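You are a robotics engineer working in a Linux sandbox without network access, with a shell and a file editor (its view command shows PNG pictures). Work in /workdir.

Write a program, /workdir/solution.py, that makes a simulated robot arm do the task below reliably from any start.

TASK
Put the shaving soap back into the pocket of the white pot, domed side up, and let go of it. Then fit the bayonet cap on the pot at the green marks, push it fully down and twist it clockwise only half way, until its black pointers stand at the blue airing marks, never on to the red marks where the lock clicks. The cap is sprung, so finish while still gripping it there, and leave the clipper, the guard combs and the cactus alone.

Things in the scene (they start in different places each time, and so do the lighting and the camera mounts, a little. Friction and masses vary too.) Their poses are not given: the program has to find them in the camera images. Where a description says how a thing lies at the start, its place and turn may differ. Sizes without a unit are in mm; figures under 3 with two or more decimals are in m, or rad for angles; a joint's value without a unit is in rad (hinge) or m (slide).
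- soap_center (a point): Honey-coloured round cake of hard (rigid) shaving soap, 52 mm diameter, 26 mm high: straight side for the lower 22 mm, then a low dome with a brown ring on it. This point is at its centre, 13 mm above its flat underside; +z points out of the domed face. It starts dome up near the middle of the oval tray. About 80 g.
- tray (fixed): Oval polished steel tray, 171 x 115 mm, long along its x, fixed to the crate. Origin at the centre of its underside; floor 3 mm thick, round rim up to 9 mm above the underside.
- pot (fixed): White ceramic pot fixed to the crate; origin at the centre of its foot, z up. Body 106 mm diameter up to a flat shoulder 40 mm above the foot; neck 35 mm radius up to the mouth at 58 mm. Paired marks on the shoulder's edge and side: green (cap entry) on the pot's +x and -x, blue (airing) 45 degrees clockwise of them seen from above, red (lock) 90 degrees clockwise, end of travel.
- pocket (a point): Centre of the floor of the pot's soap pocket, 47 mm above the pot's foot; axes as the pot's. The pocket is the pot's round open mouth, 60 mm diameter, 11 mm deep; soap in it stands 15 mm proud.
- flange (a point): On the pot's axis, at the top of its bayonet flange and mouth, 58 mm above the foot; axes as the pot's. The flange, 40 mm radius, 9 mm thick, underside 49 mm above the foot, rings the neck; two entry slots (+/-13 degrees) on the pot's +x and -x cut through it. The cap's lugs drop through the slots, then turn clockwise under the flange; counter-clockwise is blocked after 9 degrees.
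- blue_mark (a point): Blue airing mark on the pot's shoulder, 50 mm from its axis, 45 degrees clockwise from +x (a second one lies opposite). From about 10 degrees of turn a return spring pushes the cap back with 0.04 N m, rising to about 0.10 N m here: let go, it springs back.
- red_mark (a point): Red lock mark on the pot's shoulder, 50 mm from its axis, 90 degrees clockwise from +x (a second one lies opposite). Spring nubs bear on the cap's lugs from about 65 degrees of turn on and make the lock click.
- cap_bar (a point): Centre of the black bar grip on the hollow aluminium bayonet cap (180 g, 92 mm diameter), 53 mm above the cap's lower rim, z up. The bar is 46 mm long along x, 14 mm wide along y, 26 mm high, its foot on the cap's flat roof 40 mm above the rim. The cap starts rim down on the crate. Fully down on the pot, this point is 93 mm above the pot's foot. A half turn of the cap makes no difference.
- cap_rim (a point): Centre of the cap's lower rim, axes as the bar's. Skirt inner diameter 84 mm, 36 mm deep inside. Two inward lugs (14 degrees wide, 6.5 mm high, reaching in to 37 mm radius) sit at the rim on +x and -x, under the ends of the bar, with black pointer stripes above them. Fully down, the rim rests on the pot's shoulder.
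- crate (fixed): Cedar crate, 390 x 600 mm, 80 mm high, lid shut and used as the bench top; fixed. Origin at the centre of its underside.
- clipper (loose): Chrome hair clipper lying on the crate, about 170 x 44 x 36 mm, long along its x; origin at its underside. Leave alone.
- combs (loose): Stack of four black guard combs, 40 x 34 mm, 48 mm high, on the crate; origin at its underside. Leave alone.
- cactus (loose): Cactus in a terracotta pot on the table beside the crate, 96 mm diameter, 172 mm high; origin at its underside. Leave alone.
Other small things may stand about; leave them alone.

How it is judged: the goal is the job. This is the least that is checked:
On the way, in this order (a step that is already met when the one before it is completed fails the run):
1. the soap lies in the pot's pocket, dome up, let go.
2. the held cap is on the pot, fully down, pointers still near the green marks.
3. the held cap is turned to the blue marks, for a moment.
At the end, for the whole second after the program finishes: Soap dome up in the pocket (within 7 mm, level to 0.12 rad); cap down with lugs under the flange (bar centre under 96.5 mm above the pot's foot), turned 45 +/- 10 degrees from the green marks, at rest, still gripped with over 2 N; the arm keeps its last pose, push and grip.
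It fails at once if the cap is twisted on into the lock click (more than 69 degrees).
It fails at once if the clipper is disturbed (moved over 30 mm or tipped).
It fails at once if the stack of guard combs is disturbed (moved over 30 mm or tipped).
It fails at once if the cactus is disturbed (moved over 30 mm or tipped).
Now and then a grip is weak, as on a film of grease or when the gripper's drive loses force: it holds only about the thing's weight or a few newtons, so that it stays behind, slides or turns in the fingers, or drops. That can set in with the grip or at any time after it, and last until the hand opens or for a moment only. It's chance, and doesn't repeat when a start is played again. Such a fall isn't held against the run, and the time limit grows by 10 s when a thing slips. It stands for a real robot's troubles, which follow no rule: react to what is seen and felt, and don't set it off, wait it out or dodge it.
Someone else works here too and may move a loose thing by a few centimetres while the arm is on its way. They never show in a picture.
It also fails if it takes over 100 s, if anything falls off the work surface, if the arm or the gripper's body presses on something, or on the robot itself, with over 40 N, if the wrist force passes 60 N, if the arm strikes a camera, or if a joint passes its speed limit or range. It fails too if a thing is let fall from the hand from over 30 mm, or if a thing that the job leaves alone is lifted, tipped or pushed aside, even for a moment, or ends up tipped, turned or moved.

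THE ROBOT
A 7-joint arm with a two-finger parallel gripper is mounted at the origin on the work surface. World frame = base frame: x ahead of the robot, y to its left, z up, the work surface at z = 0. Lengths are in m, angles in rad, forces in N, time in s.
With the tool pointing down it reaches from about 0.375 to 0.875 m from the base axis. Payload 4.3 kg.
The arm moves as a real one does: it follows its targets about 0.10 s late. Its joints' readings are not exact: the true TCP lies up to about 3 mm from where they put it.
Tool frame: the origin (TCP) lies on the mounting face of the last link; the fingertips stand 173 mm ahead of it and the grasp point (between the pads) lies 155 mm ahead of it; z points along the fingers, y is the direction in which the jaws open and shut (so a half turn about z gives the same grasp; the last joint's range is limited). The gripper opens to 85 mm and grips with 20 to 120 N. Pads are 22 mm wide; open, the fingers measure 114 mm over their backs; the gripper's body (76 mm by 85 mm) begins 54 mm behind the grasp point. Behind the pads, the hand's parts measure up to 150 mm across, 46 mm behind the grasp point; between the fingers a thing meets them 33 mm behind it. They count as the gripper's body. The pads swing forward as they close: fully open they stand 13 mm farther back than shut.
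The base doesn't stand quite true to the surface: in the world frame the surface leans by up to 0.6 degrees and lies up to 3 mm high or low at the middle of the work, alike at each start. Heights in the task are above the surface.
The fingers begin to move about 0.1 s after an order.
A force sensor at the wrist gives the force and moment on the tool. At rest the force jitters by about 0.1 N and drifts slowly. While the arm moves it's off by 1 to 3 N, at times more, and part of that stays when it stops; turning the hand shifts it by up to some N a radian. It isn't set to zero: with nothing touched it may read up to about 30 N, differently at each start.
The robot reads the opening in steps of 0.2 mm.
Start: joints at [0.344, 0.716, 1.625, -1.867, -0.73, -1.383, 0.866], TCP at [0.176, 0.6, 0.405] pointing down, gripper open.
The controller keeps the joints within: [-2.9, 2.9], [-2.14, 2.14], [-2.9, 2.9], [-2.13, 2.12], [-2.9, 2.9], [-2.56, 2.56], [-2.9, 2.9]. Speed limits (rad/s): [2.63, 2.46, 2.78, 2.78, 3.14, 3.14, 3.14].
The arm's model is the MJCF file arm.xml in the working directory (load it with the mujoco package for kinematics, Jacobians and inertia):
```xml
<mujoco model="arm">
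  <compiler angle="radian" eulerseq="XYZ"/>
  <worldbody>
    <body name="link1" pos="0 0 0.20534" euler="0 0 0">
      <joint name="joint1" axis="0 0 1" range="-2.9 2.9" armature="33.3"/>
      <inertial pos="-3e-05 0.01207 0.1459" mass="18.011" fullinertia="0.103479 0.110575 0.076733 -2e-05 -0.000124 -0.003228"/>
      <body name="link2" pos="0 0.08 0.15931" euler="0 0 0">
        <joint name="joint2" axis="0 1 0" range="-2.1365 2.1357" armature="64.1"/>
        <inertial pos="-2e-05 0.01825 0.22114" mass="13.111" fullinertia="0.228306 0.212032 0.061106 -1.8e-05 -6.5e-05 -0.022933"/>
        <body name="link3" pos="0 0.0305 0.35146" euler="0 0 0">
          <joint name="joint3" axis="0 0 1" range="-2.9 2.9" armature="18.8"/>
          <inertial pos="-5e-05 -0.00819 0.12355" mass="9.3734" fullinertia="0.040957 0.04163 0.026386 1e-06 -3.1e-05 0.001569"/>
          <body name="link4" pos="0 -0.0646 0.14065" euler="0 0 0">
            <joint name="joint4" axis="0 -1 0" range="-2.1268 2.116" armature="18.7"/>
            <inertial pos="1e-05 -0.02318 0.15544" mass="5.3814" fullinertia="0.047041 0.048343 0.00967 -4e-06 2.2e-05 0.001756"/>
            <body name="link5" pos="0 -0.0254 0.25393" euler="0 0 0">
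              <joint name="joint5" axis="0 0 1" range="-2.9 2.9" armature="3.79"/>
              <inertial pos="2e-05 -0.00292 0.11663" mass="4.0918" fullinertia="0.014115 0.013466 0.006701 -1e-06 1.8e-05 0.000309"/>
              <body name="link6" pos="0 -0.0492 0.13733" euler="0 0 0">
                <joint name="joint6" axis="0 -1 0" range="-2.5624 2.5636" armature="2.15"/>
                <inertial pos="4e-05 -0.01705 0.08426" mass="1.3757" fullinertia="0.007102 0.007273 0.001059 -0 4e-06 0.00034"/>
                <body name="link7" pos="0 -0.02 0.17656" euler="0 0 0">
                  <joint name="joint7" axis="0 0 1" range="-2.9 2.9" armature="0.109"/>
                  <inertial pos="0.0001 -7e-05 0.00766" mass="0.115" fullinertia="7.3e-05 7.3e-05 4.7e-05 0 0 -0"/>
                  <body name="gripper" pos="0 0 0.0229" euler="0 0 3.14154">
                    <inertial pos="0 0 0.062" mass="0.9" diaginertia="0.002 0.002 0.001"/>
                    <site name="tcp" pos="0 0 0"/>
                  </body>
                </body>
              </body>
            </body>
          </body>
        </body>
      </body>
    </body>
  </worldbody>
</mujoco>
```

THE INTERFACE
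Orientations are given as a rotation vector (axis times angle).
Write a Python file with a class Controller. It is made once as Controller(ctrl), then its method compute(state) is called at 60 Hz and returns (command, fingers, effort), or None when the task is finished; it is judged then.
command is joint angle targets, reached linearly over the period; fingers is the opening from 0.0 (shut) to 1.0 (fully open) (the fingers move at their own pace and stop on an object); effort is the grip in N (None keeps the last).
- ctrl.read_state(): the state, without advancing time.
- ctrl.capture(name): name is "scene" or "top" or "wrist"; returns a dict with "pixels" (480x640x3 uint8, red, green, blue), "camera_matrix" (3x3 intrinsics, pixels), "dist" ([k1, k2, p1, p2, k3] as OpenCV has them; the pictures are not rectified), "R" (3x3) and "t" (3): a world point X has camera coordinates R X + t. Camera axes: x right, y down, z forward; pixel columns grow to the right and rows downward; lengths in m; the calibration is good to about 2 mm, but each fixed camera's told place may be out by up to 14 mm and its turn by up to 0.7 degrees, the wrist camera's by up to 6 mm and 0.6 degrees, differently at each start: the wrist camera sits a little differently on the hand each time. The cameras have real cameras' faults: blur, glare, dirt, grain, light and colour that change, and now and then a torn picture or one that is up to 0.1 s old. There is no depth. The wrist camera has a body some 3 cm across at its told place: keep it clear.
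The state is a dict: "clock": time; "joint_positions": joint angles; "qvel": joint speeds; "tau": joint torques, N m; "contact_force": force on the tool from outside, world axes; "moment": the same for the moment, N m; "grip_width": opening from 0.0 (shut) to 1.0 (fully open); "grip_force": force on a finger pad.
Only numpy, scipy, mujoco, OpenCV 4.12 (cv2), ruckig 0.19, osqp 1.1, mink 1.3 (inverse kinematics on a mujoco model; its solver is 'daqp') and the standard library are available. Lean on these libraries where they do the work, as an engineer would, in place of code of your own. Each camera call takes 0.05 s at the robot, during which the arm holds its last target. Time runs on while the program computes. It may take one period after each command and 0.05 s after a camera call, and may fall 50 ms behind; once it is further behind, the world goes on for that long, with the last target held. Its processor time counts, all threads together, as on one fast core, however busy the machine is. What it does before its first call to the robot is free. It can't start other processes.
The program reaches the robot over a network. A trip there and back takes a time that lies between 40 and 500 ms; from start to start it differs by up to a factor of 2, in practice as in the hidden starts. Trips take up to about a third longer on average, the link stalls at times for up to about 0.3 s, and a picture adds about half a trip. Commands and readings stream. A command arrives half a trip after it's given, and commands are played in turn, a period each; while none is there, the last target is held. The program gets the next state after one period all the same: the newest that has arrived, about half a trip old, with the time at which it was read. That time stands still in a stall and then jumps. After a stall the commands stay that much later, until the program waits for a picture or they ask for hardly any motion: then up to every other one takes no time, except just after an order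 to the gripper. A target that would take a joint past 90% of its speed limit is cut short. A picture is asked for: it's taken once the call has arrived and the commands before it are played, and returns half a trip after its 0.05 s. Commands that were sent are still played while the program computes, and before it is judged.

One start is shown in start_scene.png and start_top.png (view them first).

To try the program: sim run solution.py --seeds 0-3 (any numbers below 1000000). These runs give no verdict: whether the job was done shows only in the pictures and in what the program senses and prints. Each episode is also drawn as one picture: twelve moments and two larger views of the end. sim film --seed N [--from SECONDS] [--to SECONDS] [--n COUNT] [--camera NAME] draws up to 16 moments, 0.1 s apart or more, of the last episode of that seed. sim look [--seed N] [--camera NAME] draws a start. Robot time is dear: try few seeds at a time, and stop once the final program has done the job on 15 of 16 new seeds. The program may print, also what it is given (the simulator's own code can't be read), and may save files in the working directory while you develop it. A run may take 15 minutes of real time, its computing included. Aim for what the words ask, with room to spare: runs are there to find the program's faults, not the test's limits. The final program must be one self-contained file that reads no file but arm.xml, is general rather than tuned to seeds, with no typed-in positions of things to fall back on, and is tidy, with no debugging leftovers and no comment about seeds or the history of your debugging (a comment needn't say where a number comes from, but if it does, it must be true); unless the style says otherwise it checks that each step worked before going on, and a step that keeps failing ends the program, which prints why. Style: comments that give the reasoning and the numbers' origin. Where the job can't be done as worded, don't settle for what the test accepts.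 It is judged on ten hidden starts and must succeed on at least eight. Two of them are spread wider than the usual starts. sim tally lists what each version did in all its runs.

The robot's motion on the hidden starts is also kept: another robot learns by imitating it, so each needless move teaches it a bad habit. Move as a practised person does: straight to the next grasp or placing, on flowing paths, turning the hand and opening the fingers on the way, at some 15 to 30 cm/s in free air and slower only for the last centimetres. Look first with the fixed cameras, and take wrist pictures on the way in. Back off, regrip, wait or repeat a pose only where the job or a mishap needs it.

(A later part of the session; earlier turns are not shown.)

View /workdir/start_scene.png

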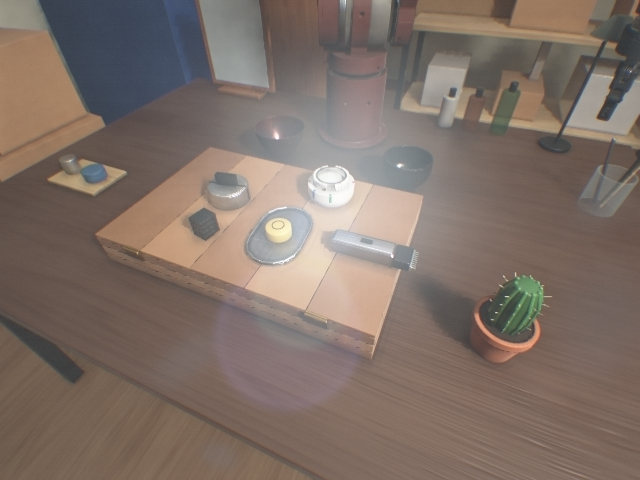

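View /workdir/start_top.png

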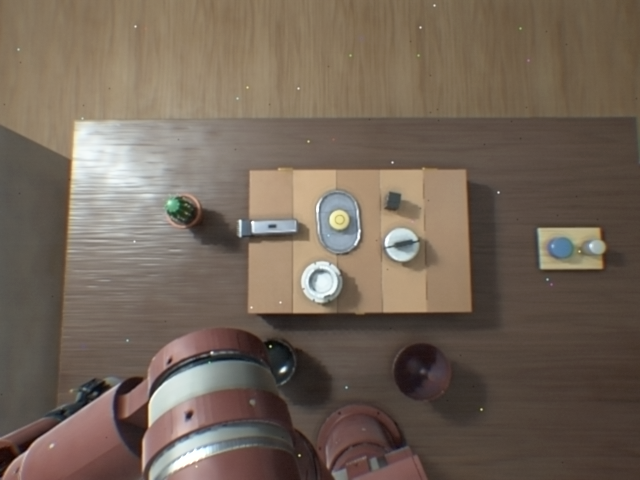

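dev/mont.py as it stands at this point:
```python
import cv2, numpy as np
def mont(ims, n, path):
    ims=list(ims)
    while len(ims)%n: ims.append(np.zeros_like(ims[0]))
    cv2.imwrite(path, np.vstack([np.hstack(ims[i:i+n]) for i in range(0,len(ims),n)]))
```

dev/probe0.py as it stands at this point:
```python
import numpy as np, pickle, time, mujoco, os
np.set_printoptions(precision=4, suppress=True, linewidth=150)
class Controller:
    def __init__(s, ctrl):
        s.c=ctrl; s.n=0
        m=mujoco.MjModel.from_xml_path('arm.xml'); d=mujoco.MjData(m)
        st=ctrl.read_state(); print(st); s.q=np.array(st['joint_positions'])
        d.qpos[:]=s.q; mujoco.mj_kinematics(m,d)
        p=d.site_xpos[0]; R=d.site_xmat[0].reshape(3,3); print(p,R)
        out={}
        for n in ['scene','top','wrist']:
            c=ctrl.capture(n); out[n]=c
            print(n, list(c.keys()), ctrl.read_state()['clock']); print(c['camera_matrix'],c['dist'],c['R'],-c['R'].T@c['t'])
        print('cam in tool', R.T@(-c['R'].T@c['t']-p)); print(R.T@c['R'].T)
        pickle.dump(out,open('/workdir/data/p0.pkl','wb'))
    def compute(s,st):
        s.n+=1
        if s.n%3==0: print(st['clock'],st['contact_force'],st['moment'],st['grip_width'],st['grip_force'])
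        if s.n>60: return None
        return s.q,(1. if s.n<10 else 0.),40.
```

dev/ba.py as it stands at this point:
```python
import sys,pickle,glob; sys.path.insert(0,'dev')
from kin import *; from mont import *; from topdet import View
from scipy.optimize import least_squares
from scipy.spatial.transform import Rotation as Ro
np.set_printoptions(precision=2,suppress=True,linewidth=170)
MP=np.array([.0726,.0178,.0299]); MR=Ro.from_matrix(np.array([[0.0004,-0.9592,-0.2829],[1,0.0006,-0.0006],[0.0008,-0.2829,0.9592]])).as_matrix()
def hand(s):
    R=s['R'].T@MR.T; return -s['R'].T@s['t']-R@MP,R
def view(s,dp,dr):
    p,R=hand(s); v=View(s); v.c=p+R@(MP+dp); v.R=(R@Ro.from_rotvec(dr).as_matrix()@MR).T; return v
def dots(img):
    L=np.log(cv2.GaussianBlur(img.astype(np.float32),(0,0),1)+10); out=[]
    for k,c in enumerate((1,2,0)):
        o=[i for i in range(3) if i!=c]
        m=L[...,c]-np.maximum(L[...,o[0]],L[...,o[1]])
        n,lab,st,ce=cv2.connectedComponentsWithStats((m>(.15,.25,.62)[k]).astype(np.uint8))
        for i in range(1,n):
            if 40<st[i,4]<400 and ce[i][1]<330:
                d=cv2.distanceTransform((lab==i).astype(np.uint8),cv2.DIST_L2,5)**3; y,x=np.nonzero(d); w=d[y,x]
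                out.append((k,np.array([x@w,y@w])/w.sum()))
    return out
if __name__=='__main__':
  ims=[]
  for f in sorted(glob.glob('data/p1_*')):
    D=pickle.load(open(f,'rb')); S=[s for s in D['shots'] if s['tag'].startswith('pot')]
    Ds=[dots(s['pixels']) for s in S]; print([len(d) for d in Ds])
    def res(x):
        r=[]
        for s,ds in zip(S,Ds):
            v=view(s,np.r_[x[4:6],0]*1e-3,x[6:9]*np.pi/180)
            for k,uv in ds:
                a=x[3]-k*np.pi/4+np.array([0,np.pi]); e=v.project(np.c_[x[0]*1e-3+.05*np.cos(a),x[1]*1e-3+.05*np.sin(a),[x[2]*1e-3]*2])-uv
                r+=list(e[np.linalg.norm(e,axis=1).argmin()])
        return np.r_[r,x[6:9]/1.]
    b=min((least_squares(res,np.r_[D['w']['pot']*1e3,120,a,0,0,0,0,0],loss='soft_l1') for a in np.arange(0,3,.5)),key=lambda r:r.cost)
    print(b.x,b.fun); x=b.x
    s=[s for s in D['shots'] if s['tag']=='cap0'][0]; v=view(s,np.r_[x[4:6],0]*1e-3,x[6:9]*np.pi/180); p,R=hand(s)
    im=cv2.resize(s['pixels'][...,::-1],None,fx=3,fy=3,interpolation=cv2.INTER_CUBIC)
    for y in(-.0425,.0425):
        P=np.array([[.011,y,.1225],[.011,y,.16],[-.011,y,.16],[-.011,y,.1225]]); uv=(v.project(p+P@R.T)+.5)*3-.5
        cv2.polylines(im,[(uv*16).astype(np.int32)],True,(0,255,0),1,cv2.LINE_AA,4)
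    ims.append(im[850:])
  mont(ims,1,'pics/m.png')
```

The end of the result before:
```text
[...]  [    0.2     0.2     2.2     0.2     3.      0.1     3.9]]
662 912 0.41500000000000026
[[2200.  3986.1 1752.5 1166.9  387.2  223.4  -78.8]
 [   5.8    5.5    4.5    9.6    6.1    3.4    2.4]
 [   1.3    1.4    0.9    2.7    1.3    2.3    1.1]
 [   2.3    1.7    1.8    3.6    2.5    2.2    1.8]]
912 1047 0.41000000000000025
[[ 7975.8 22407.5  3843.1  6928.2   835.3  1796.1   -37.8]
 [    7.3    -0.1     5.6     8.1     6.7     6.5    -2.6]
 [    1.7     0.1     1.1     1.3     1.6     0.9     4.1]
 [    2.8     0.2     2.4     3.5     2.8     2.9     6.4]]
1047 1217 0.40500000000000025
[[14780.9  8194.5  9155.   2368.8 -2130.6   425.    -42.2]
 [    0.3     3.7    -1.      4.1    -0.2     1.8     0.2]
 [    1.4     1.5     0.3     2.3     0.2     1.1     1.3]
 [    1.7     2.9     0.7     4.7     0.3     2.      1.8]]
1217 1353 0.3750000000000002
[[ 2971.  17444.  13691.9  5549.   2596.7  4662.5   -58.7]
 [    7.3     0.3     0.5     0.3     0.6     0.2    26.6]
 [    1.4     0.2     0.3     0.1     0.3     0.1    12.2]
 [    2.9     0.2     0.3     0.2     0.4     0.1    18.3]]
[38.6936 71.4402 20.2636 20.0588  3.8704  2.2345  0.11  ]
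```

```bash
cd /workdir; (for s in $(seq 12 27); do p=$(sim look --seed $s --camera wrist | awk '{print $2}'); mv $p data/look/wrist_$s.png; done)
cat > dev/a_vision.py <<'E'
import collections
import itertools

import cv2
import mink
import mujoco
import numpy as np
import ruckig
from scipy.spatial.transform import Rotation

cv2.setNumThreads(1)

MM = 1e-3
DEG = np.pi / 180
DT = 1 / 60

# ---- Sizes from the task's description ---------------------------------------
CRATE_TOP = 80 * MM
TRAY_FLOOR = 3 * MM
TRAY_LENGTH, TRAY_WIDTH = 171 * MM, 115 * MM
SOAP_R, SOAP_SIDE, SOAP_H = 26 * MM, 22 * MM, 26 * MM
POT_R, SHOULDER, POCKET, MOUTH = 53 * MM, 40 * MM, 47 * MM, 58 * MM
MARK_R = 50 * MM
CAP_R, CAP_ROOF, BAR_TOP = 46 * MM, 40 * MM, 66 * MM
BAR_LENGTH, BAR_WIDTH = 46 * MM, 14 * MM
AIRING_TURN = -45 * DEG                 # clockwise seen from above
JAW_SPAN = 85 * MM

# ---- Looks that the description leaves out, measured in wrist pictures -------
RING_R, RING_H = 12.3 * MM, 25.5 * MM   # brown ring on the soap's dome
SOAP_FOOT = 1.0 * MM                    # where the soap's lower outline lies
BELLY_LOW, BELLY_HIGH = 25 * MM, 37 * MM    # the pot's full width
FLANGE_IN_R = 34 * MM
DOT_R, DOT_H = 2.7 * MM, 41 * MM        # coloured dots on the shoulder
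ROOF_R, ROOF_H = 45.5 * MM, 39 * MM     # rounded edge of the cap's roof
STRIPE_WIDTH = 4 * MM

# Weights on (red, green, blue) that make a part brighter than what borders it.
LIGHT = np.array([1, 1, 1]) / 3
YELLOW = np.array([0, 1, -1.])
NEUTRAL = np.array([-.6, 0, 1.])        # white or steel against cedar
MARKS = (np.array([-.7, 1, -.5]), np.array([-1, -.2, 1]), np.array([.8, -.5, -.5]))
ANY = np.zeros(3)                       # unknown background: any change counts


# ==== Geometry ================================================================

class Pose:
    """A rigid frame: rotation matrix R and origin p."""

    def __init__(self, R, p):
        self.R, self.p = np.asarray(R, float), np.asarray(p, float)

    @classmethod
    def upright(cls, p, yaw=0.):
        return cls(Rotation.from_rotvec([0, 0, yaw]).as_matrix(), p)

    def __matmul__(self, other):
        return Pose(self.R @ other.R, self.p + self.R @ other.p)

    def inverse(self):
        return Pose(self.R.T, -self.R.T @ self.p)

    def apply(self, points):
        return points @ self.R.T + self.p

    def nudged(self, step):
        """This frame moved by (shift, rotation vector) along its own axes."""
        return self @ Pose(cv2.Rodrigues(np.array(step[3:], float))[0], step[:3])

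    @property
    def yaw(self):
        return np.arctan2(self.R[1, 0], self.R[0, 0])

    @property
    def tilt(self):
        return np.arccos(min(1., abs(self.R[2, 2])))


def polar(radius, angle, z=0.):
    return np.stack(np.broadcast_arrays(radius * np.cos(angle), radius * np.sin(angle), z), -1)


def wrap(angle, period=2 * np.pi):
    return (angle + period / 2) % period - period / 2


# ==== Vision ==================================================================

class View:
    """One picture and the pose of the camera that took it."""

    def __init__(self, shot):
        # The median removes hot pixels, the blur most of the grain.
        clean = cv2.medianBlur(np.ascontiguousarray(shot["pixels"]), 3)
        self.image = cv2.GaussianBlur(clean.astype(np.float32), (5, 5), 0.8)
        self.K, self.dist = np.asarray(shot["camera_matrix"]), np.asarray(shot["dist"])
        self.camera = Pose(shot["R"], shot["t"]).inverse()
        self.blocked = np.zeros(self.image.shape[:2], np.uint8)

    def project(self, points):
        """World points to pixels (OpenCV's lens model, for arrays of any shape)."""
        local = (points - self.camera.p) @ self.camera.R
        x, y = local[..., 0] / local[..., 2], local[..., 1] / local[..., 2]
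        k1, k2, p1, p2, k3 = self.dist
        r2 = np.minimum(x * x + y * y, 1.)      # the polynomial folds back far outside the picture
        radial = 1 + r2 * (k1 + r2 * (k2 + r2 * k3))
        u = x * radial + 2 * p1 * x * y + p2 * (r2 + 2 * x * x)
        v = y * radial + 2 * p2 * x * y + p1 * (r2 + 2 * y * y)
        return np.stack([self.K[0, 0] * u + self.K[0, 2], self.K[1, 1] * v + self.K[1, 2]], -1)

    def colours(self, pixels):
        return cv2.remap(self.image, pixels.astype(np.float32), None, cv2.INTER_LINEAR,
                         borderMode=cv2.BORDER_REPLICATE)

    def shows(self, pixels):
        """Which of an (n, m, 2) array of pixels are in the picture and not blocked."""
        return cv2.remap(self.blocked, pixels.astype(np.float32), None, cv2.INTER_NEAREST,
                         borderValue=1) == 0

    def block(self, points, margin=4):
        """Ignore what lies behind the convex hull of these world points."""
        hull = cv2.convexHull(np.round(self.project(points)).astype(np.int32))
        cv2.fillConvexPoly(self.blocked, hull, 1)
        cv2.polylines(self.blocked, [hull], True, 1, 2 * margin)


# An outline is a list of edges in the thing's own frame. Each sample point has a
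# tangent and a direction out of the part that is the brighter one in `colour`.
Edge = collections.namedtuple("Edge", "points tangents outward colour")


def arc(radius, z, colour, angles, centre=(0, 0, 0)):
    return Edge(polar(radius, angles, z) + centre, polar(1., angles + np.pi / 2),
                polar(1., angles), colour)


def line(start, end, outward, colour, count=10):
    points = np.linspace(start, end, count)
    return Edge(points, np.tile(points[1] - points[0], (count, 1)),
                np.tile(np.array(outward, float), (count, 1)), colour)


def round_outline(eye, radius, low, high, colour, count=72):
    """A cylinder from above: its lower edge towards the eye, its upper one beyond."""
    angles = np.linspace(0, 2 * np.pi, count, endpoint=False)
    near = polar(1., angles) @ eye > radius
    return arc(radius, np.where(near, low, high), colour, angles)


def soap_outline(eye):
    angles = np.linspace(0, 2 * np.pi, 28, endpoint=False)
    return [round_outline(eye, SOAP_R, SOAP_FOOT, SOAP_SIDE, YELLOW),
            arc(RING_R - .8 * MM, RING_H, LIGHT, angles),
            arc(RING_R + .8 * MM, RING_H, -LIGHT, angles)]


def mark_places(yaw=0.):
    """Centres of the green, blue and red dots: shape (..., 3 colours, 2 sides, xyz)."""
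    angles = AIRING_TURN * np.arange(3)[:, None] + np.array([0, np.pi])
    return polar(MARK_R, np.asarray(yaw)[..., None, None] + angles, DOT_H)


def behind_flange(points, eye):
    """Whether the flange (40 mm radius, 3 mm to spare) hides these points of the pot."""
    share = (MOUTH - points[..., 2:]) / (eye[2] - points[..., 2:])
    return np.linalg.norm((points + share * (eye - points))[..., :2], axis=-1) < 43 * MM


def pot_outline(eye):
    body = round_outline(eye, POT_R, BELLY_LOW, BELLY_HIGH, NEUTRAL, 90)
    clear = ~behind_flange(body.points, eye)
    edges = [Edge(body.points[clear], body.tangents[clear], body.outward[clear], NEUTRAL)]
    for colour, pair in zip(MARKS, mark_places()):
        for centre in pair[~behind_flange(pair, eye)]:
            # Outwards the dot runs into its stripe on the pot's side.
            angles = np.arctan2(centre[1], centre[0]) + np.linspace(65, 295, 10) * DEG
            edges.append(arc(DOT_R, 0., colour, angles, centre))
    return edges


def cap_outline(eye):
    angles = np.radians(np.r_[10:171:5, 190:351:5])     # the pointers cross the rest
    edges = [arc(ROOF_R, ROOF_H, NEUTRAL, angles)]
    a, b, w = BAR_LENGTH / 2, BAR_WIDTH / 2, STRIPE_WIDTH / 2
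    for side in (-1, 1):
        # Of a bar's face the outline shows the foot if it faces the eye, else the top.
        z = CAP_ROOF if side * eye[1] > b else BAR_TOP
        edges.append(line([-a + 2 * MM, side * b, z], [a - 2 * MM, side * b, z],
                          [0, side, 0], -LIGHT, 16))
        z = CAP_ROOF if side * eye[0] > a else BAR_TOP
        for y in (-1, 1):
            edges.append(line([side * a, y * 3.5 * MM, z], [side * a, y * 5.5 * MM, z],
                              [side, 0, 0], -LIGHT, 3))
            if side * eye[0] > -a:
                edges.append(line([side * 27 * MM, y * w, CAP_ROOF], [side * 42 * MM, y * w, CAP_ROOF],
                                  [0, y, 0], -LIGHT, 8))
    return edges


PAD_Y, PAD_X, PAD_TIP = 42.5 * MM, 11 * MM, 160 * MM
LINKS = []


def finger_outline(eye):
    edges = []
    for side in (-1, 1):
        y = side * PAD_Y
        edges.append(line([7 * MM, y, PAD_TIP], [-6 * MM, y, PAD_TIP], [0, 0, 1], ANY, 14))
        edges.append(line([-PAD_X, y, PAD_TIP - 5 * MM], [-PAD_X, y, PAD_TIP - 22 * MM], [-1, 0, 0], ANY, 14))
    for start, end in LINKS:
        edges.append(line(np.array(start) * MM, np.array(end) * MM, [-1, 0, 0], ANY, 10))
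    return edges


class Probes:
    """An outline laid over a picture, with the edge strength across every sample."""

    def __init__(self, view, outline, pose, reach):
        edges = outline(pose.inverse().apply(view.camera.p))
        points, tangents, outward = (np.vstack([e[i] for e in edges]) for i in range(3))
        part = np.concatenate([np.full(len(e.points), i) for i, e in enumerate(edges)])
        pixels = view.project(pose.apply(points))
        along = view.project(pose.apply(points + 1e-4 * tangents)) - pixels
        normals = along[:, ::-1] * [1, -1] / np.linalg.norm(along, axis=1, keepdims=True)
        out = view.project(pose.apply(points + 1e-4 * outward)) - pixels
        normals *= np.sign(np.sum(normals * out, 1))[:, None]
        seen = view.shows(pixels[:, None])[:, 0]
        self.visible = seen.mean()
        self.points, self.pixels, self.normals, self.part = (a[seen] for a in (points, pixels, normals, part))
        self.view, self.pose = view, pose
        self.offsets = np.arange(-reach, reach + .25, .5)
        if not seen.any():
            return
        across = np.arange(-reach - 1, reach + 1.25, .5)[None, :, None]
        rgb = view.colours(self.pixels[:, None] + across * self.normals[:, None])
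        drop = rgb[:, :-4] - rgb[:, 4:]
        colour = np.array([e.colour for e in edges])[self.part]
        self.strength = np.where(colour.any(1)[:, None], np.einsum("nmc,nc->nm", drop, colour),
                                 np.linalg.norm(drop, axis=2) / np.sqrt(3))

    def shift(self, pose):
        """How far each sample moves across its edge, in pixels, at another pose."""
        return np.sum((self.view.project(pose.apply(self.points)) - self.pixels) * self.normals, 1)

    def jacobian(self):
        return np.stack([self.shift(self.pose.nudged(1e-5 * axis)) / 1e-5 for axis in np.eye(6)], 1)

    def peaks(self):
        """Offset of the best edge at each sample, and a 0..1 weight for its clarity."""
        nearness = 1 - .4 * (self.offsets / self.offsets[-1]) ** 2
        best = np.clip((self.strength * nearness).argmax(1), 1, len(self.offsets) - 2)
        left, top, right = (self.strength[np.arange(len(best)), best + k] for k in (-1, 0, 1))
        bend = np.minimum(left - 2 * top + right, -1e-6)
        offset = self.offsets[best] + .5 * np.clip(.5 * (left - right) / bend, -2, 2)
        # Grain alone gives steps of some 2 grey levels.
        return offset, np.clip((top - 2) / 5, 0, 1)


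def slide(view, outline, pose, spans, reach=30):
    """Best of a grid of poses (`spans`: the values to try on each of the six axes)."""
    probes = Probes(view, outline, pose, reach)
    if probes.visible < .1:
        return pose
    steps = np.array(list(itertools.product(*(np.atleast_1d(s) for s in spans))), float)
    # Saturate, so that many faint edges outvote a few glaring ones; widen for the grid's pitch.
    votes = probes.strength.clip(0) / (probes.strength.clip(0) + 10)
    votes = cv2.GaussianBlur(votes, (13, 1), 2.)
    index = np.round((steps @ probes.jacobian().T + reach) * 2).astype(int).clip(0, votes.shape[1] - 1)
    return pose.nudged(steps[votes[np.arange(len(votes)), index].sum(1).argmax()])


Fit = collections.namedtuple("Fit", "pose support visible parts")


def fit(view, outline, pose, sigma, prior=None, reaches=(7, 4, 3)):
    """Pull an outline onto the picture's edges by robust least squares.

    `sigma` is how far each of the six axes may stray from `prior`. The result's
    support is the share of visible samples that found a clear edge within 1.5 px.
    """
    prior = prior or pose
    stiffness = np.diag(1 / np.square(sigma))
    for reach in reaches:
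        probes = Probes(view, outline, pose, reach)
        if probes.visible < .1:
            return Fit(pose, 0., probes.visible, None)
        offset, clarity = probes.peaks()
        J = probes.jacobian()
        strayed = prior.inverse() @ pose
        strayed = np.r_[strayed.p, cv2.Rodrigues(strayed.R)[0].ravel()]
        step = np.zeros(6)
        for scale in np.linspace(reach / 2, 1., 5):
            # Neighbouring samples err alike, so each counts as good to 1.5 px only.
            weight = clarity / (1 + ((offset - J @ step) / scale) ** 2) ** 2 / 1.5 ** 2
            step = np.linalg.solve(J.T * weight @ J + stiffness, J.T * weight @ offset - stiffness @ strayed)
        pose = pose.nudged(step)
    hit = clarity * (np.abs(offset - J @ step) < 1.5)
    parts = {i: hit[probes.part == i].mean() for i in np.unique(probes.part)}
    return Fit(pose, hit.mean(), probes.visible, parts)
E
cat > dev/tools.py <<'E'
import pickle,glob,cv2,numpy as np
from mont import mont
np.set_printoptions(precision=2,suppress=True,linewidth=190)
def draw(V,v,outline,pose,raw,box=None,z=3):
    im=cv2.resize(raw[...,::-1],None,fx=z,fy=z,interpolation=cv2.INTER_CUBIC)
    p=V.Probes(v,outline,pose,3)
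    if p.visible>0:
      o,c=p.peaks()
      for uv,oo,cc in zip(p.pixels,o,c): cv2.circle(im,tuple((((uv+.5)*z-.5)*16).astype(int).tolist()),20,(0,255,0) if abs(oo)<1.5 and cc>.5 else (0,0,255),-1,cv2.LINE_AA,4)
    if box:
        c=v.project(pose.apply(np.array([0,0,.03]))); x=int(np.clip(c[0]-box/2,0,640-box)); y=int(np.clip(c[1]-box/2,0,480-box)); im=im[y*z:(y+box)*z,x*z:(x+box)*z]
    return im
def resid(V,v,outline,pose):
    p=V.Probes(v,outline,pose,3); o,c=p.peaks()
    return np.array([np.median(o[p.part==i]) for i in np.unique(p.part)])
E
cat > dev/t1.py <<'E'
import sys; sys.path.insert(0,'dev')
import a_vision as V; from a_vision import *; from tools import *; import ba
BA={'data/p1_4600.pkl':([2.51,-3,0],[.05,.34,0]),'data/p1_5202.pkl':([1.64,1.25,0],[-.52,.24,0])}
for f,(dp,dr) in BA.items():
    D=pickle.load(open(f,'rb'))
    for s in D['shots'][2:-1]:
        v=View(s); p,R=ba.hand(s); H=Pose(R,p)
        v.camera=H@Pose(Rotation.from_rotvec(np.radians(dr)).as_matrix()@ba.MR,ba.MP+np.array(dp)*MM)
        g=np.arange(-6,6.1,1)*MM
        P=slide(v,finger_outline,H,[g,g,g[::2],0,0,0]); r=fit(v,finger_outline,P,[5*MM]*3+[1e-5]*3)
        print(s['tag'],(H.inverse()@r.pose).p*1e3,round(r.support,2),resid(V,v,finger_outline,r.pose))
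        if s['tag']=='cap0' and '4600' in f:
            def back(u,w,x):
                n=cv2.undistortPoints(np.array([[[(u+.5)/3-.5,(w+850.5)/3-.5]]]),v.K,v.dist)[0,0]; C=r.pose.inverse()@v.camera; d=C.R@np.r_[n,1]; return (C.p+d*(x*MM-C.p[0])/d[0])*1e3
            for a,b,x in (((1075,562),(1195,441),19.5),((1565,402),(1650,421),6),((1865,447),(1900,503),13.5),((1760,380),(1815,399),13.5),((1445,315),(1495,332),13.5),((1280,416),(1320,378),13.5)):
                print(back(*a,x),back(*b,x))
E
python dev/t1.py
```

```text
soap0 [ 0.21 -0.39  0.21] 1.0 [ 0.19 -0.1  -0.32  0.21]
soap1 [ 0.17 -0.53  0.16] 0.95 [-0.07  0.19  0.33 -0.25]
pot0 [ 0.19 -0.39  0.23] 0.95 [ 0.09 -0.14 -0.66  0.5 ]
pot1 [ 0.51 -0.37  0.01] 0.88 [ 0.   -0.   -0.02  1.27]
pot2 [ 0.24 -0.32  0.16] 1.0 [ 0.09 -0.1  -0.38  0.35]
pot3 [ 0.15 -0.34  0.42] 1.0 [ 0.17 -0.12 -0.42  0.93]
cap0 [ 0.27 -0.43  0.3 ] 0.96 [ 0.13 -0.13 -0.57  0.29]
[19.5  22.08 89.23] [19.5  29.36 97.7 ]
[  6.    59.29 118.65] [  6.    64.32 116.68]
[ 13.5   70.96 104.35] [13.5  70.35 99.29]
[ 13.5   67.79 111.02] [ 13.5   70.32 109.03]
[ 13.5   50.02 117.73] [ 13.5   52.72 115.94]
[ 13.5   36.5  107.37] [ 13.5   39.86 110.98]
soap0 [ 0.23 -0.21  0.7 ] 0.98 [ 0.01 -0.08  0.   -0.01]
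soap1 [ 0.36 -0.25  0.52] 0.85 [-0.01 -0.12 -0.06 -0.04]
pot0 [ 0.39 -0.29  0.98] 0.98 [ 0.05  0.03  0.19 -0.09]
pot1 [ 0.26 -0.22  0.76] 1.0 [-0.02  0.02  0.07 -0.06]
pot2 [ 0.19 -0.07  0.79] 1.0 [-0.04  0.03  0.04 -0.01]
pot3 [ 0.09 -0.22  1.15] 0.98 [ 0.05 -0.02 -0.07  0.03]
cap0 [ 0.02 -0.38  1.24] 1.0 [ 0.03 -0.02 -0.07 -0.02]
```

```bash
cd /workdir; python - <<'E'
s=open('dev/a_vision.py').read()
s=s.replace("LINKS = []","""LINKS = [((19.5, 22.1, 89.2), (19.5, 29.4, 97.7)), ((13.5, 36.5, 107.4), (13.5, 39.9, 111.0)),
         ((6., 59.3, 118.7), (6., 64.3, 116.7)), ((13.5, 71.0, 104.4), (13.5, 70.4, 99.3))]""")
open('dev/a_vision.py','w').write(s)
E
python dev/t1.py | grep -v '^\['; cat > dev/t2.py <<'E'
import sys,time; sys.path.insert(0,'dev')
import a_vision as V; from a_vision import *; from tools import *; import ba
sh=pickle.load(open('data/p0.pkl','rb'))['wrist']; ims=[]
for k in range(12,28):
    sh['pixels']=cv2.imread(f'data/look/wrist_{k}.png')[...,::-1].copy()
    t=time.time(); v=View(sh); p,R=ba.hand(sh); H=Pose(R,p)
    g=np.arange(-7,7.1,1)*MM
    P=slide(v,finger_outline,H,[g,g,g[1::2],0,0,0],40); r=fit(v,finger_outline,P,[5*MM]*3+[1e-5]*3,H)
    print(k,(H.inverse()@r.pose).p*1e3,round(r.support,2),resid(V,v,finger_outline,r.pose),round(time.time()-t,3))
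    ims.append(draw(V,v,finger_outline,r.pose,sh['pixels'],z=1)[260:])
mont(ims,3,'pics/m.png')
E
python dev/t2.py
```

View /workdir/pics/m.png

```text
soap0 [ 0.09 -0.46  0.46] 0.95 [ 0.06 -0.09 -0.75 -0.12 -0.14  0.32  0.18  0.17]
soap1 [ 0.15 -0.57  0.27] 0.94 [-0.18  0.19  0.44 -0.37 -0.2   0.49 -0.28  0.09]
pot0 [ 0.12 -0.46  0.49] 0.95 [ 0.01 -0.04 -1.1   0.14 -0.08  0.09 -0.06  0.13]
pot1 [ 0.21 -0.5   0.24] 0.95 [ 0.06 -0.22 -0.58  0.74  0.3  -0.1  -0.45  0.65]
pot2 [ 0.12 -0.42  0.54] 0.83 [-0.1  -0.07 -0.88 -0.3  -0.16  2.78  0.15  1.09]
pot3 [ 0.05 -0.38  0.54] 0.92 [ 0.12 -0.2  -0.63  0.71  1.44  0.12 -0.25  0.16]
cap0 [ 0.18 -0.47  0.43] 0.96 [ 0.07 -0.16 -0.79  0.22  0.09 -0.15 -0.15  0.22]
soap0 [ 0.41 -0.11  0.34] 0.88 [ 0.23  0.05  0.53  0.59 -0.15  1.11 -2.74 -0.49]
soap1 [ 0.42 -0.16  0.24] 0.79 [ 0.22 -0.15  0.25  0.37 -0.1   1.25 -2.66 -0.18]
pot0 [ 0.45 -0.15  0.28] 0.85 [ 0.71 -0.31  0.8   0.44  0.04  1.12 -2.84 -0.24]
pot1 [ 0.32 -0.14  0.42] 0.9 [ 0.23 -0.03  0.53  0.34 -0.05  0.93 -2.92 -0.31]
pot2 [ 0.13 -0.09  0.86] 0.9 [-0.07 -0.07 -0.11 -0.15  0.47 -1.12 -2.24  0.7 ]
pot3 [ 0.29 -0.04  0.52] 0.86 [ 0.45 -0.19  0.82  0.79  0.02  1.   -2.89 -0.28]
cap0 [ 0.29 -0.05  0.22] 0.76 [ 0.55 -0.39  1.56  1.35  0.91 -0.04 -3.5  -0.04]
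12 [ 3.69  0.56 -6.57] 0.84 [ 0.16 -0.12  0.36 -0.03 -0.02  0.85 -3.5  -0.11] 0.035
13 [ 1.44  4.06 -4.64] 0.97 [ 0.09 -0.09 -0.06  0.44  0.37 -0.76 -0.27] 0.03
14 [-0.96  2.45 -3.58] 0.87 [-0.19  0.37  0.52 -0.04 -0.02  1.22 -3.5  -0.72] 0.027
15 [ 2.83 -4.22 -6.2 ] 0.77 [-0.09  0.41  0.48  0.32 -0.11  1.78 -3.5  -1.4 ] 0.021
16 [-1.21 -0.03 -5.28] 0.97 [-0.1   0.13 -0.34  0.4   0.46 -0.35 -1.15  0.03] 0.023
17 [ 5.16  0.04 -5.65] 0.88 [ 0.33 -0.55 -0.04  0.63  0.79  1.38 -0.36  1.49] 0.02
18 [-1.77  1.93 -6.18] 0.8 [ 0.22 -0.    0.    0.39 -0.03  0.81 -1.88 -0.49] 0.029
19 [-0.01 -1.94 -2.03] 0.88 [ 0.39 -0.3   0.01  0.57  2.5   0.36 -0.42  0.  ] 0.025
20 [ 1.7   1.39 -4.25] 0.71 [-0.29  0.39  0.14 -0.21 -0.05 -2.21 -3.5  -2.44] 0.036
21 [ 3.19  1.28 -2.94] 0.94 [-0.24  0.17 -0.18  0.18  1.11 -0.34 -1.17  0.46] 0.03
22 [-0.5   2.04 -0.47] 0.65 [-0.2   0.83  1.97  1.38  0.06 -0.54 -2.91 -0.26] 0.035
23 [ 0.51  1.6  -6.61] 0.98 [-0.06  0.09 -0.05  1.16  0.3   0.11 -0.88] 0.03
24 [ 6.05 -3.38 -0.31] 0.75 [-0.11  1.06  0.57  0.06  3.5  -0.11 -3.5  -0.38] 0.033
25 [-0.37 -2.66 -3.51] 0.64 [ 0.01  2.26  0.48  0.01  3.5   0.1  -2.75 -0.17] 0.031
26 [-2.67  0.11 -3.89] 0.84 [-0.08  0.2   1.06  1.47  0.37 -0.07 -2.24 -0.42] 0.043
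27 [1.55 4.56 0.51] 0.92 [-0.03  0.04 -0.12 -0.03 -0.04 -0.39 -0.23  0.33] 0.035
```

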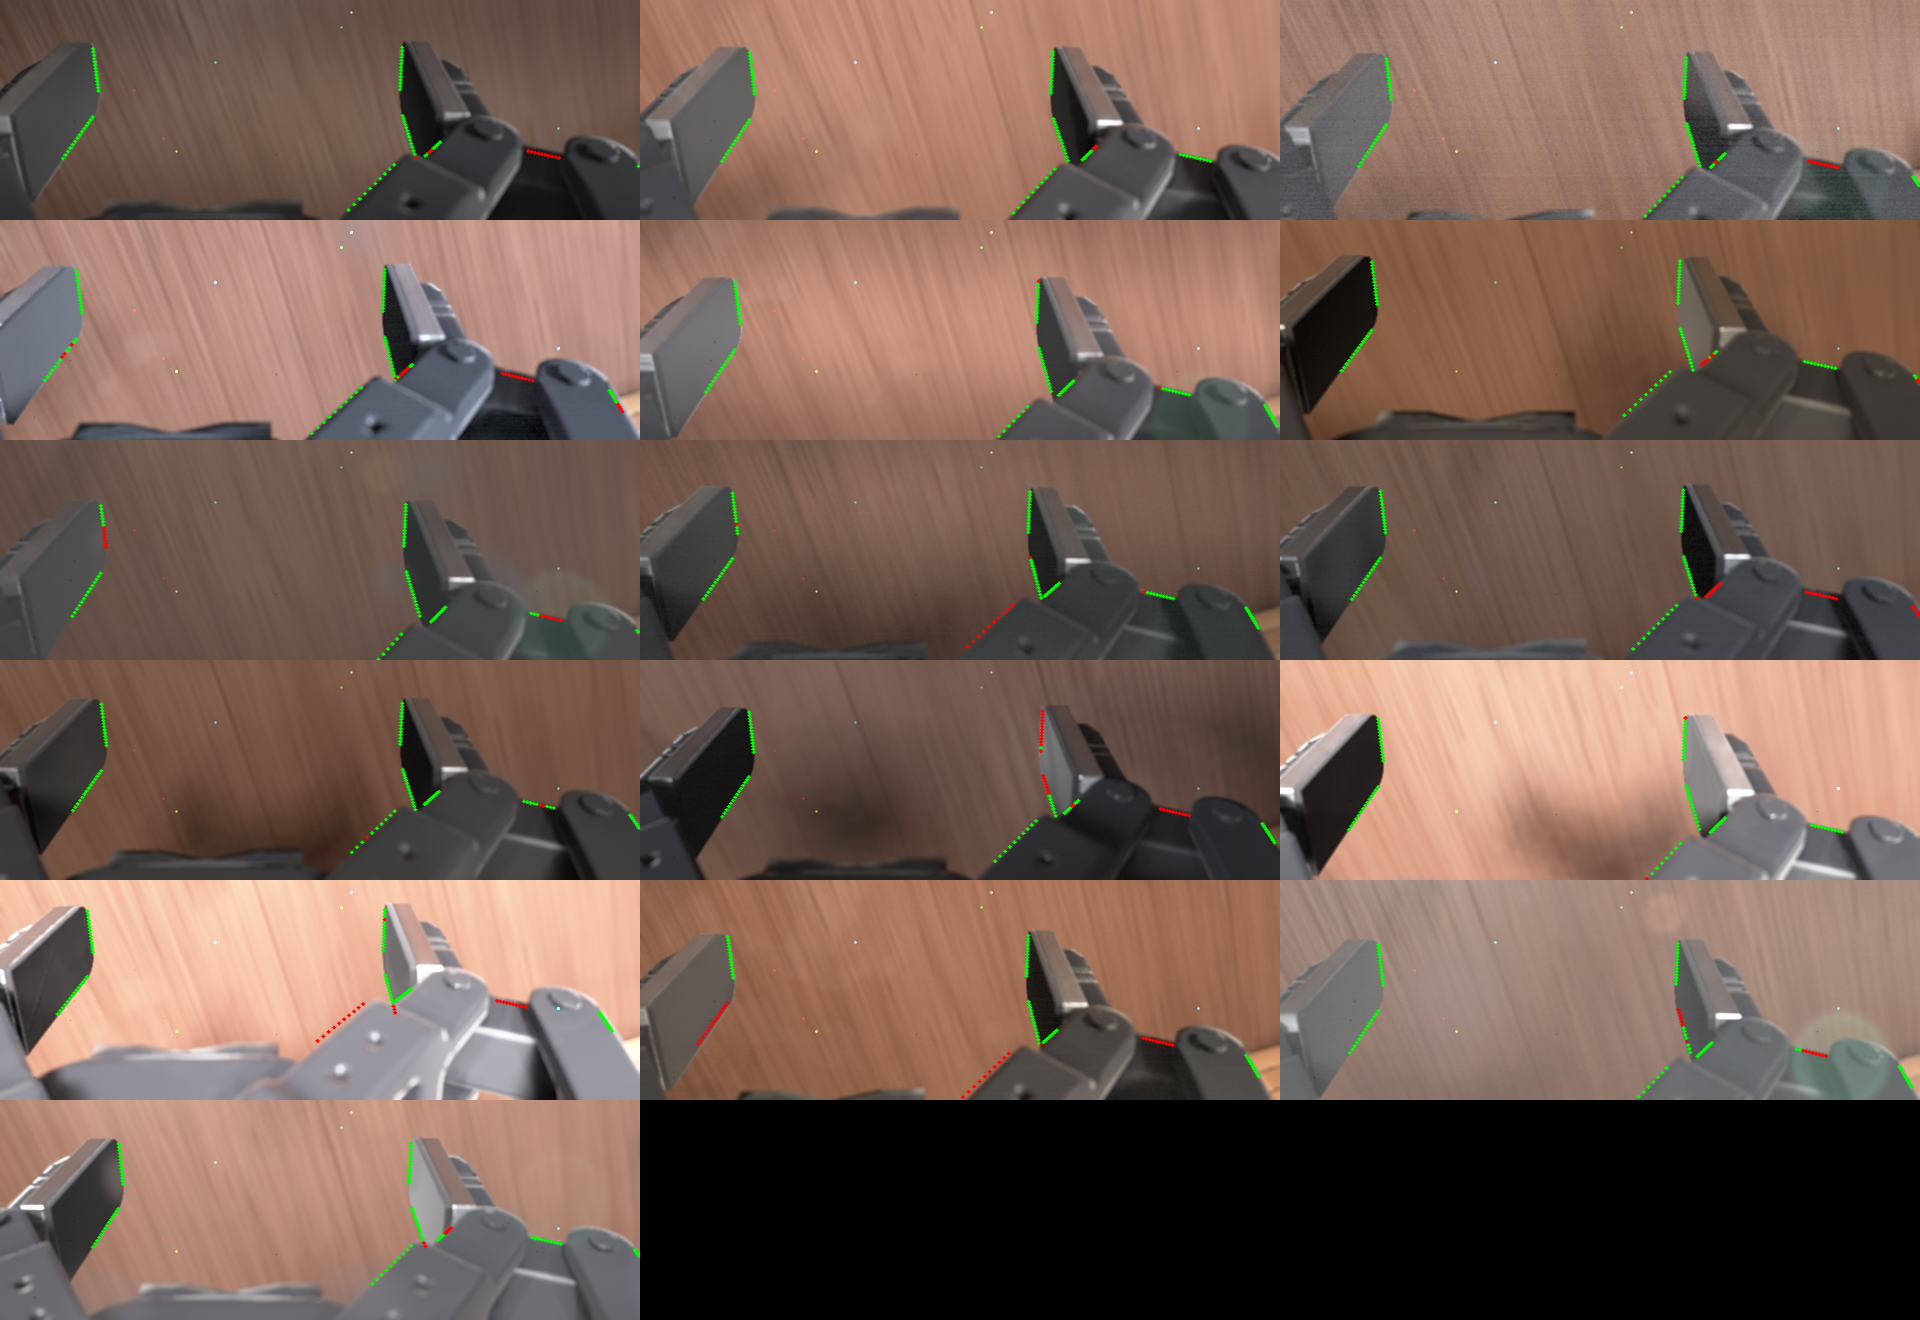

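```bash
cd /workdir; for s in 0 10 11; do p=$(sim look --seed $s --camera wrist | awk '{print $2}'); mv $p data/look/wrist_$s.png; done
cat > dev/t2.py <<'E'
import sys,time; sys.path.insert(0,'dev')
import a_vision as V; from a_vision import *; from tools import *; import ba
V.LINKS.clear()
sh=pickle.load(open('data/p0.pkl','rb'))['wrist']; ims=[]
def go(k,sh):
    t=time.time(); v=View(sh); p,R=ba.hand(sh); H=Pose(R,p)
    g=np.arange(-7,7.1,1)*MM
    P=slide(v,finger_outline,H,[g,g,g[1::2],0,0,0],40); r=fit(v,finger_outline,P,[5*MM]*3+[1e-5]*3,H)
    print(k,(H.inverse()@r.pose).p*1e3,round(r.support,2),resid(V,v,finger_outline,r.pose),round(time.time()-t,3))
go('run0',sh)
for f in glob.glob('data/p1_*'):
    s=pickle.load(open(f,'rb'))['shots'][2]; go(f,s); print(s['camera_matrix'].ravel(),s['dist'])
for k in [0]+list(range(10,28)):
    sh['pixels']=cv2.imread(f'data/look/wrist_{k}.png')[...,::-1].copy(); go(k,sh)
E
python dev/t2.py
```

```text
run0 [-2.2  2.9 -4.1] 0.8 [-0.03  0.12  0.36 -1.57] 0.028
data/p1_4600.pkl [-2.98  2.73 -0.19] 0.96 [ 0.2  -0.16 -0.38  0.3 ] 0.021
[485.    0.  310.5   0.  485.  219.    0.    0.    1. ] [ 0.16 -0.22  0.    0.    0.  ]
data/p1_5202.pkl [-1.97 -2.64 -0.03] 0.96 [-0.25  0.09  0.44 -0.45] 0.023
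[485.    0.  310.5   0.  485.  219.    0.    0.    1. ] [ 0.16 -0.22  0.    0.    0.  ]
0 [-2.17  2.91 -4.1 ] 0.91 [-0.07  0.09  0.44 -1.29] 0.028
10 [-2.28 -2.64  0.48] 1.0 [-0.08  0.13  0.51 -0.36] 0.021
11 [-3.41  2.8   0.39] 0.98 [ 0.18 -0.14 -0.28  0.3 ] 0.028
12 [ 3.75  0.53 -6.38] 0.98 [-0.04  0.03  0.08 -0.19] 0.023
13 [ 1.37  4.02 -4.57] 1.0 [ 0.08 -0.12 -0.31  0.16] 0.023
14 [-1.11  2.41 -3.51] 1.0 [-0.16  0.2   0.36 -0.37] 0.03
15 [ 2.6  -4.29 -6.07] 0.95 [-0.    0.04  0.18 -0.18] 0.029
16 [-1.32 -0.04 -5.36] 1.0 [ 0.04 -0.05 -0.28  0.24] 0.026
17 [ 5.26 -0.02 -5.39] 1.0 [ 0.08 -0.11 -0.42  0.76] 0.028
18 [-1.88  1.88 -6.09] 0.88 [ 0.23 -0.08 -0.27  0.25] 0.027
19 [-0.01 -2.01 -1.71] 1.0 [ 0.09 -0.08 -0.44  0.38] 0.024
20 [ 1.58  1.4  -4.39] 0.98 [-0.12  0.12  0.34 -0.28] 0.025
21 [ 3.11  1.28 -3.13] 0.98 [ 0.08 -0.01 -0.05  0.07] 0.022
22 [-1.44  1.65  0.28] 0.93 [-0.05  0.08  0.04 -0.07] 0.021
23 [ 0.25  1.5  -6.5 ] 1.0 [ 0.12 -0.11 -0.54  0.38] 0.026
24 [ 5.6  -3.41 -0.25] 0.95 [-0.1   0.06  0.44 -0.54] 0.021
25 [-1.22 -2.6  -3.5 ] 1.0 [-0.13  0.12  0.6  -0.53] 0.02
26 [-3.15 -0.16 -3.4 ] 1.0 [ 0.09 -0.05 -0.19  0.2 ] 0.02
27 [1.55 4.57 0.46] 0.96 [ 0.01  0.   -0.04 -0.02] 0.02
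```

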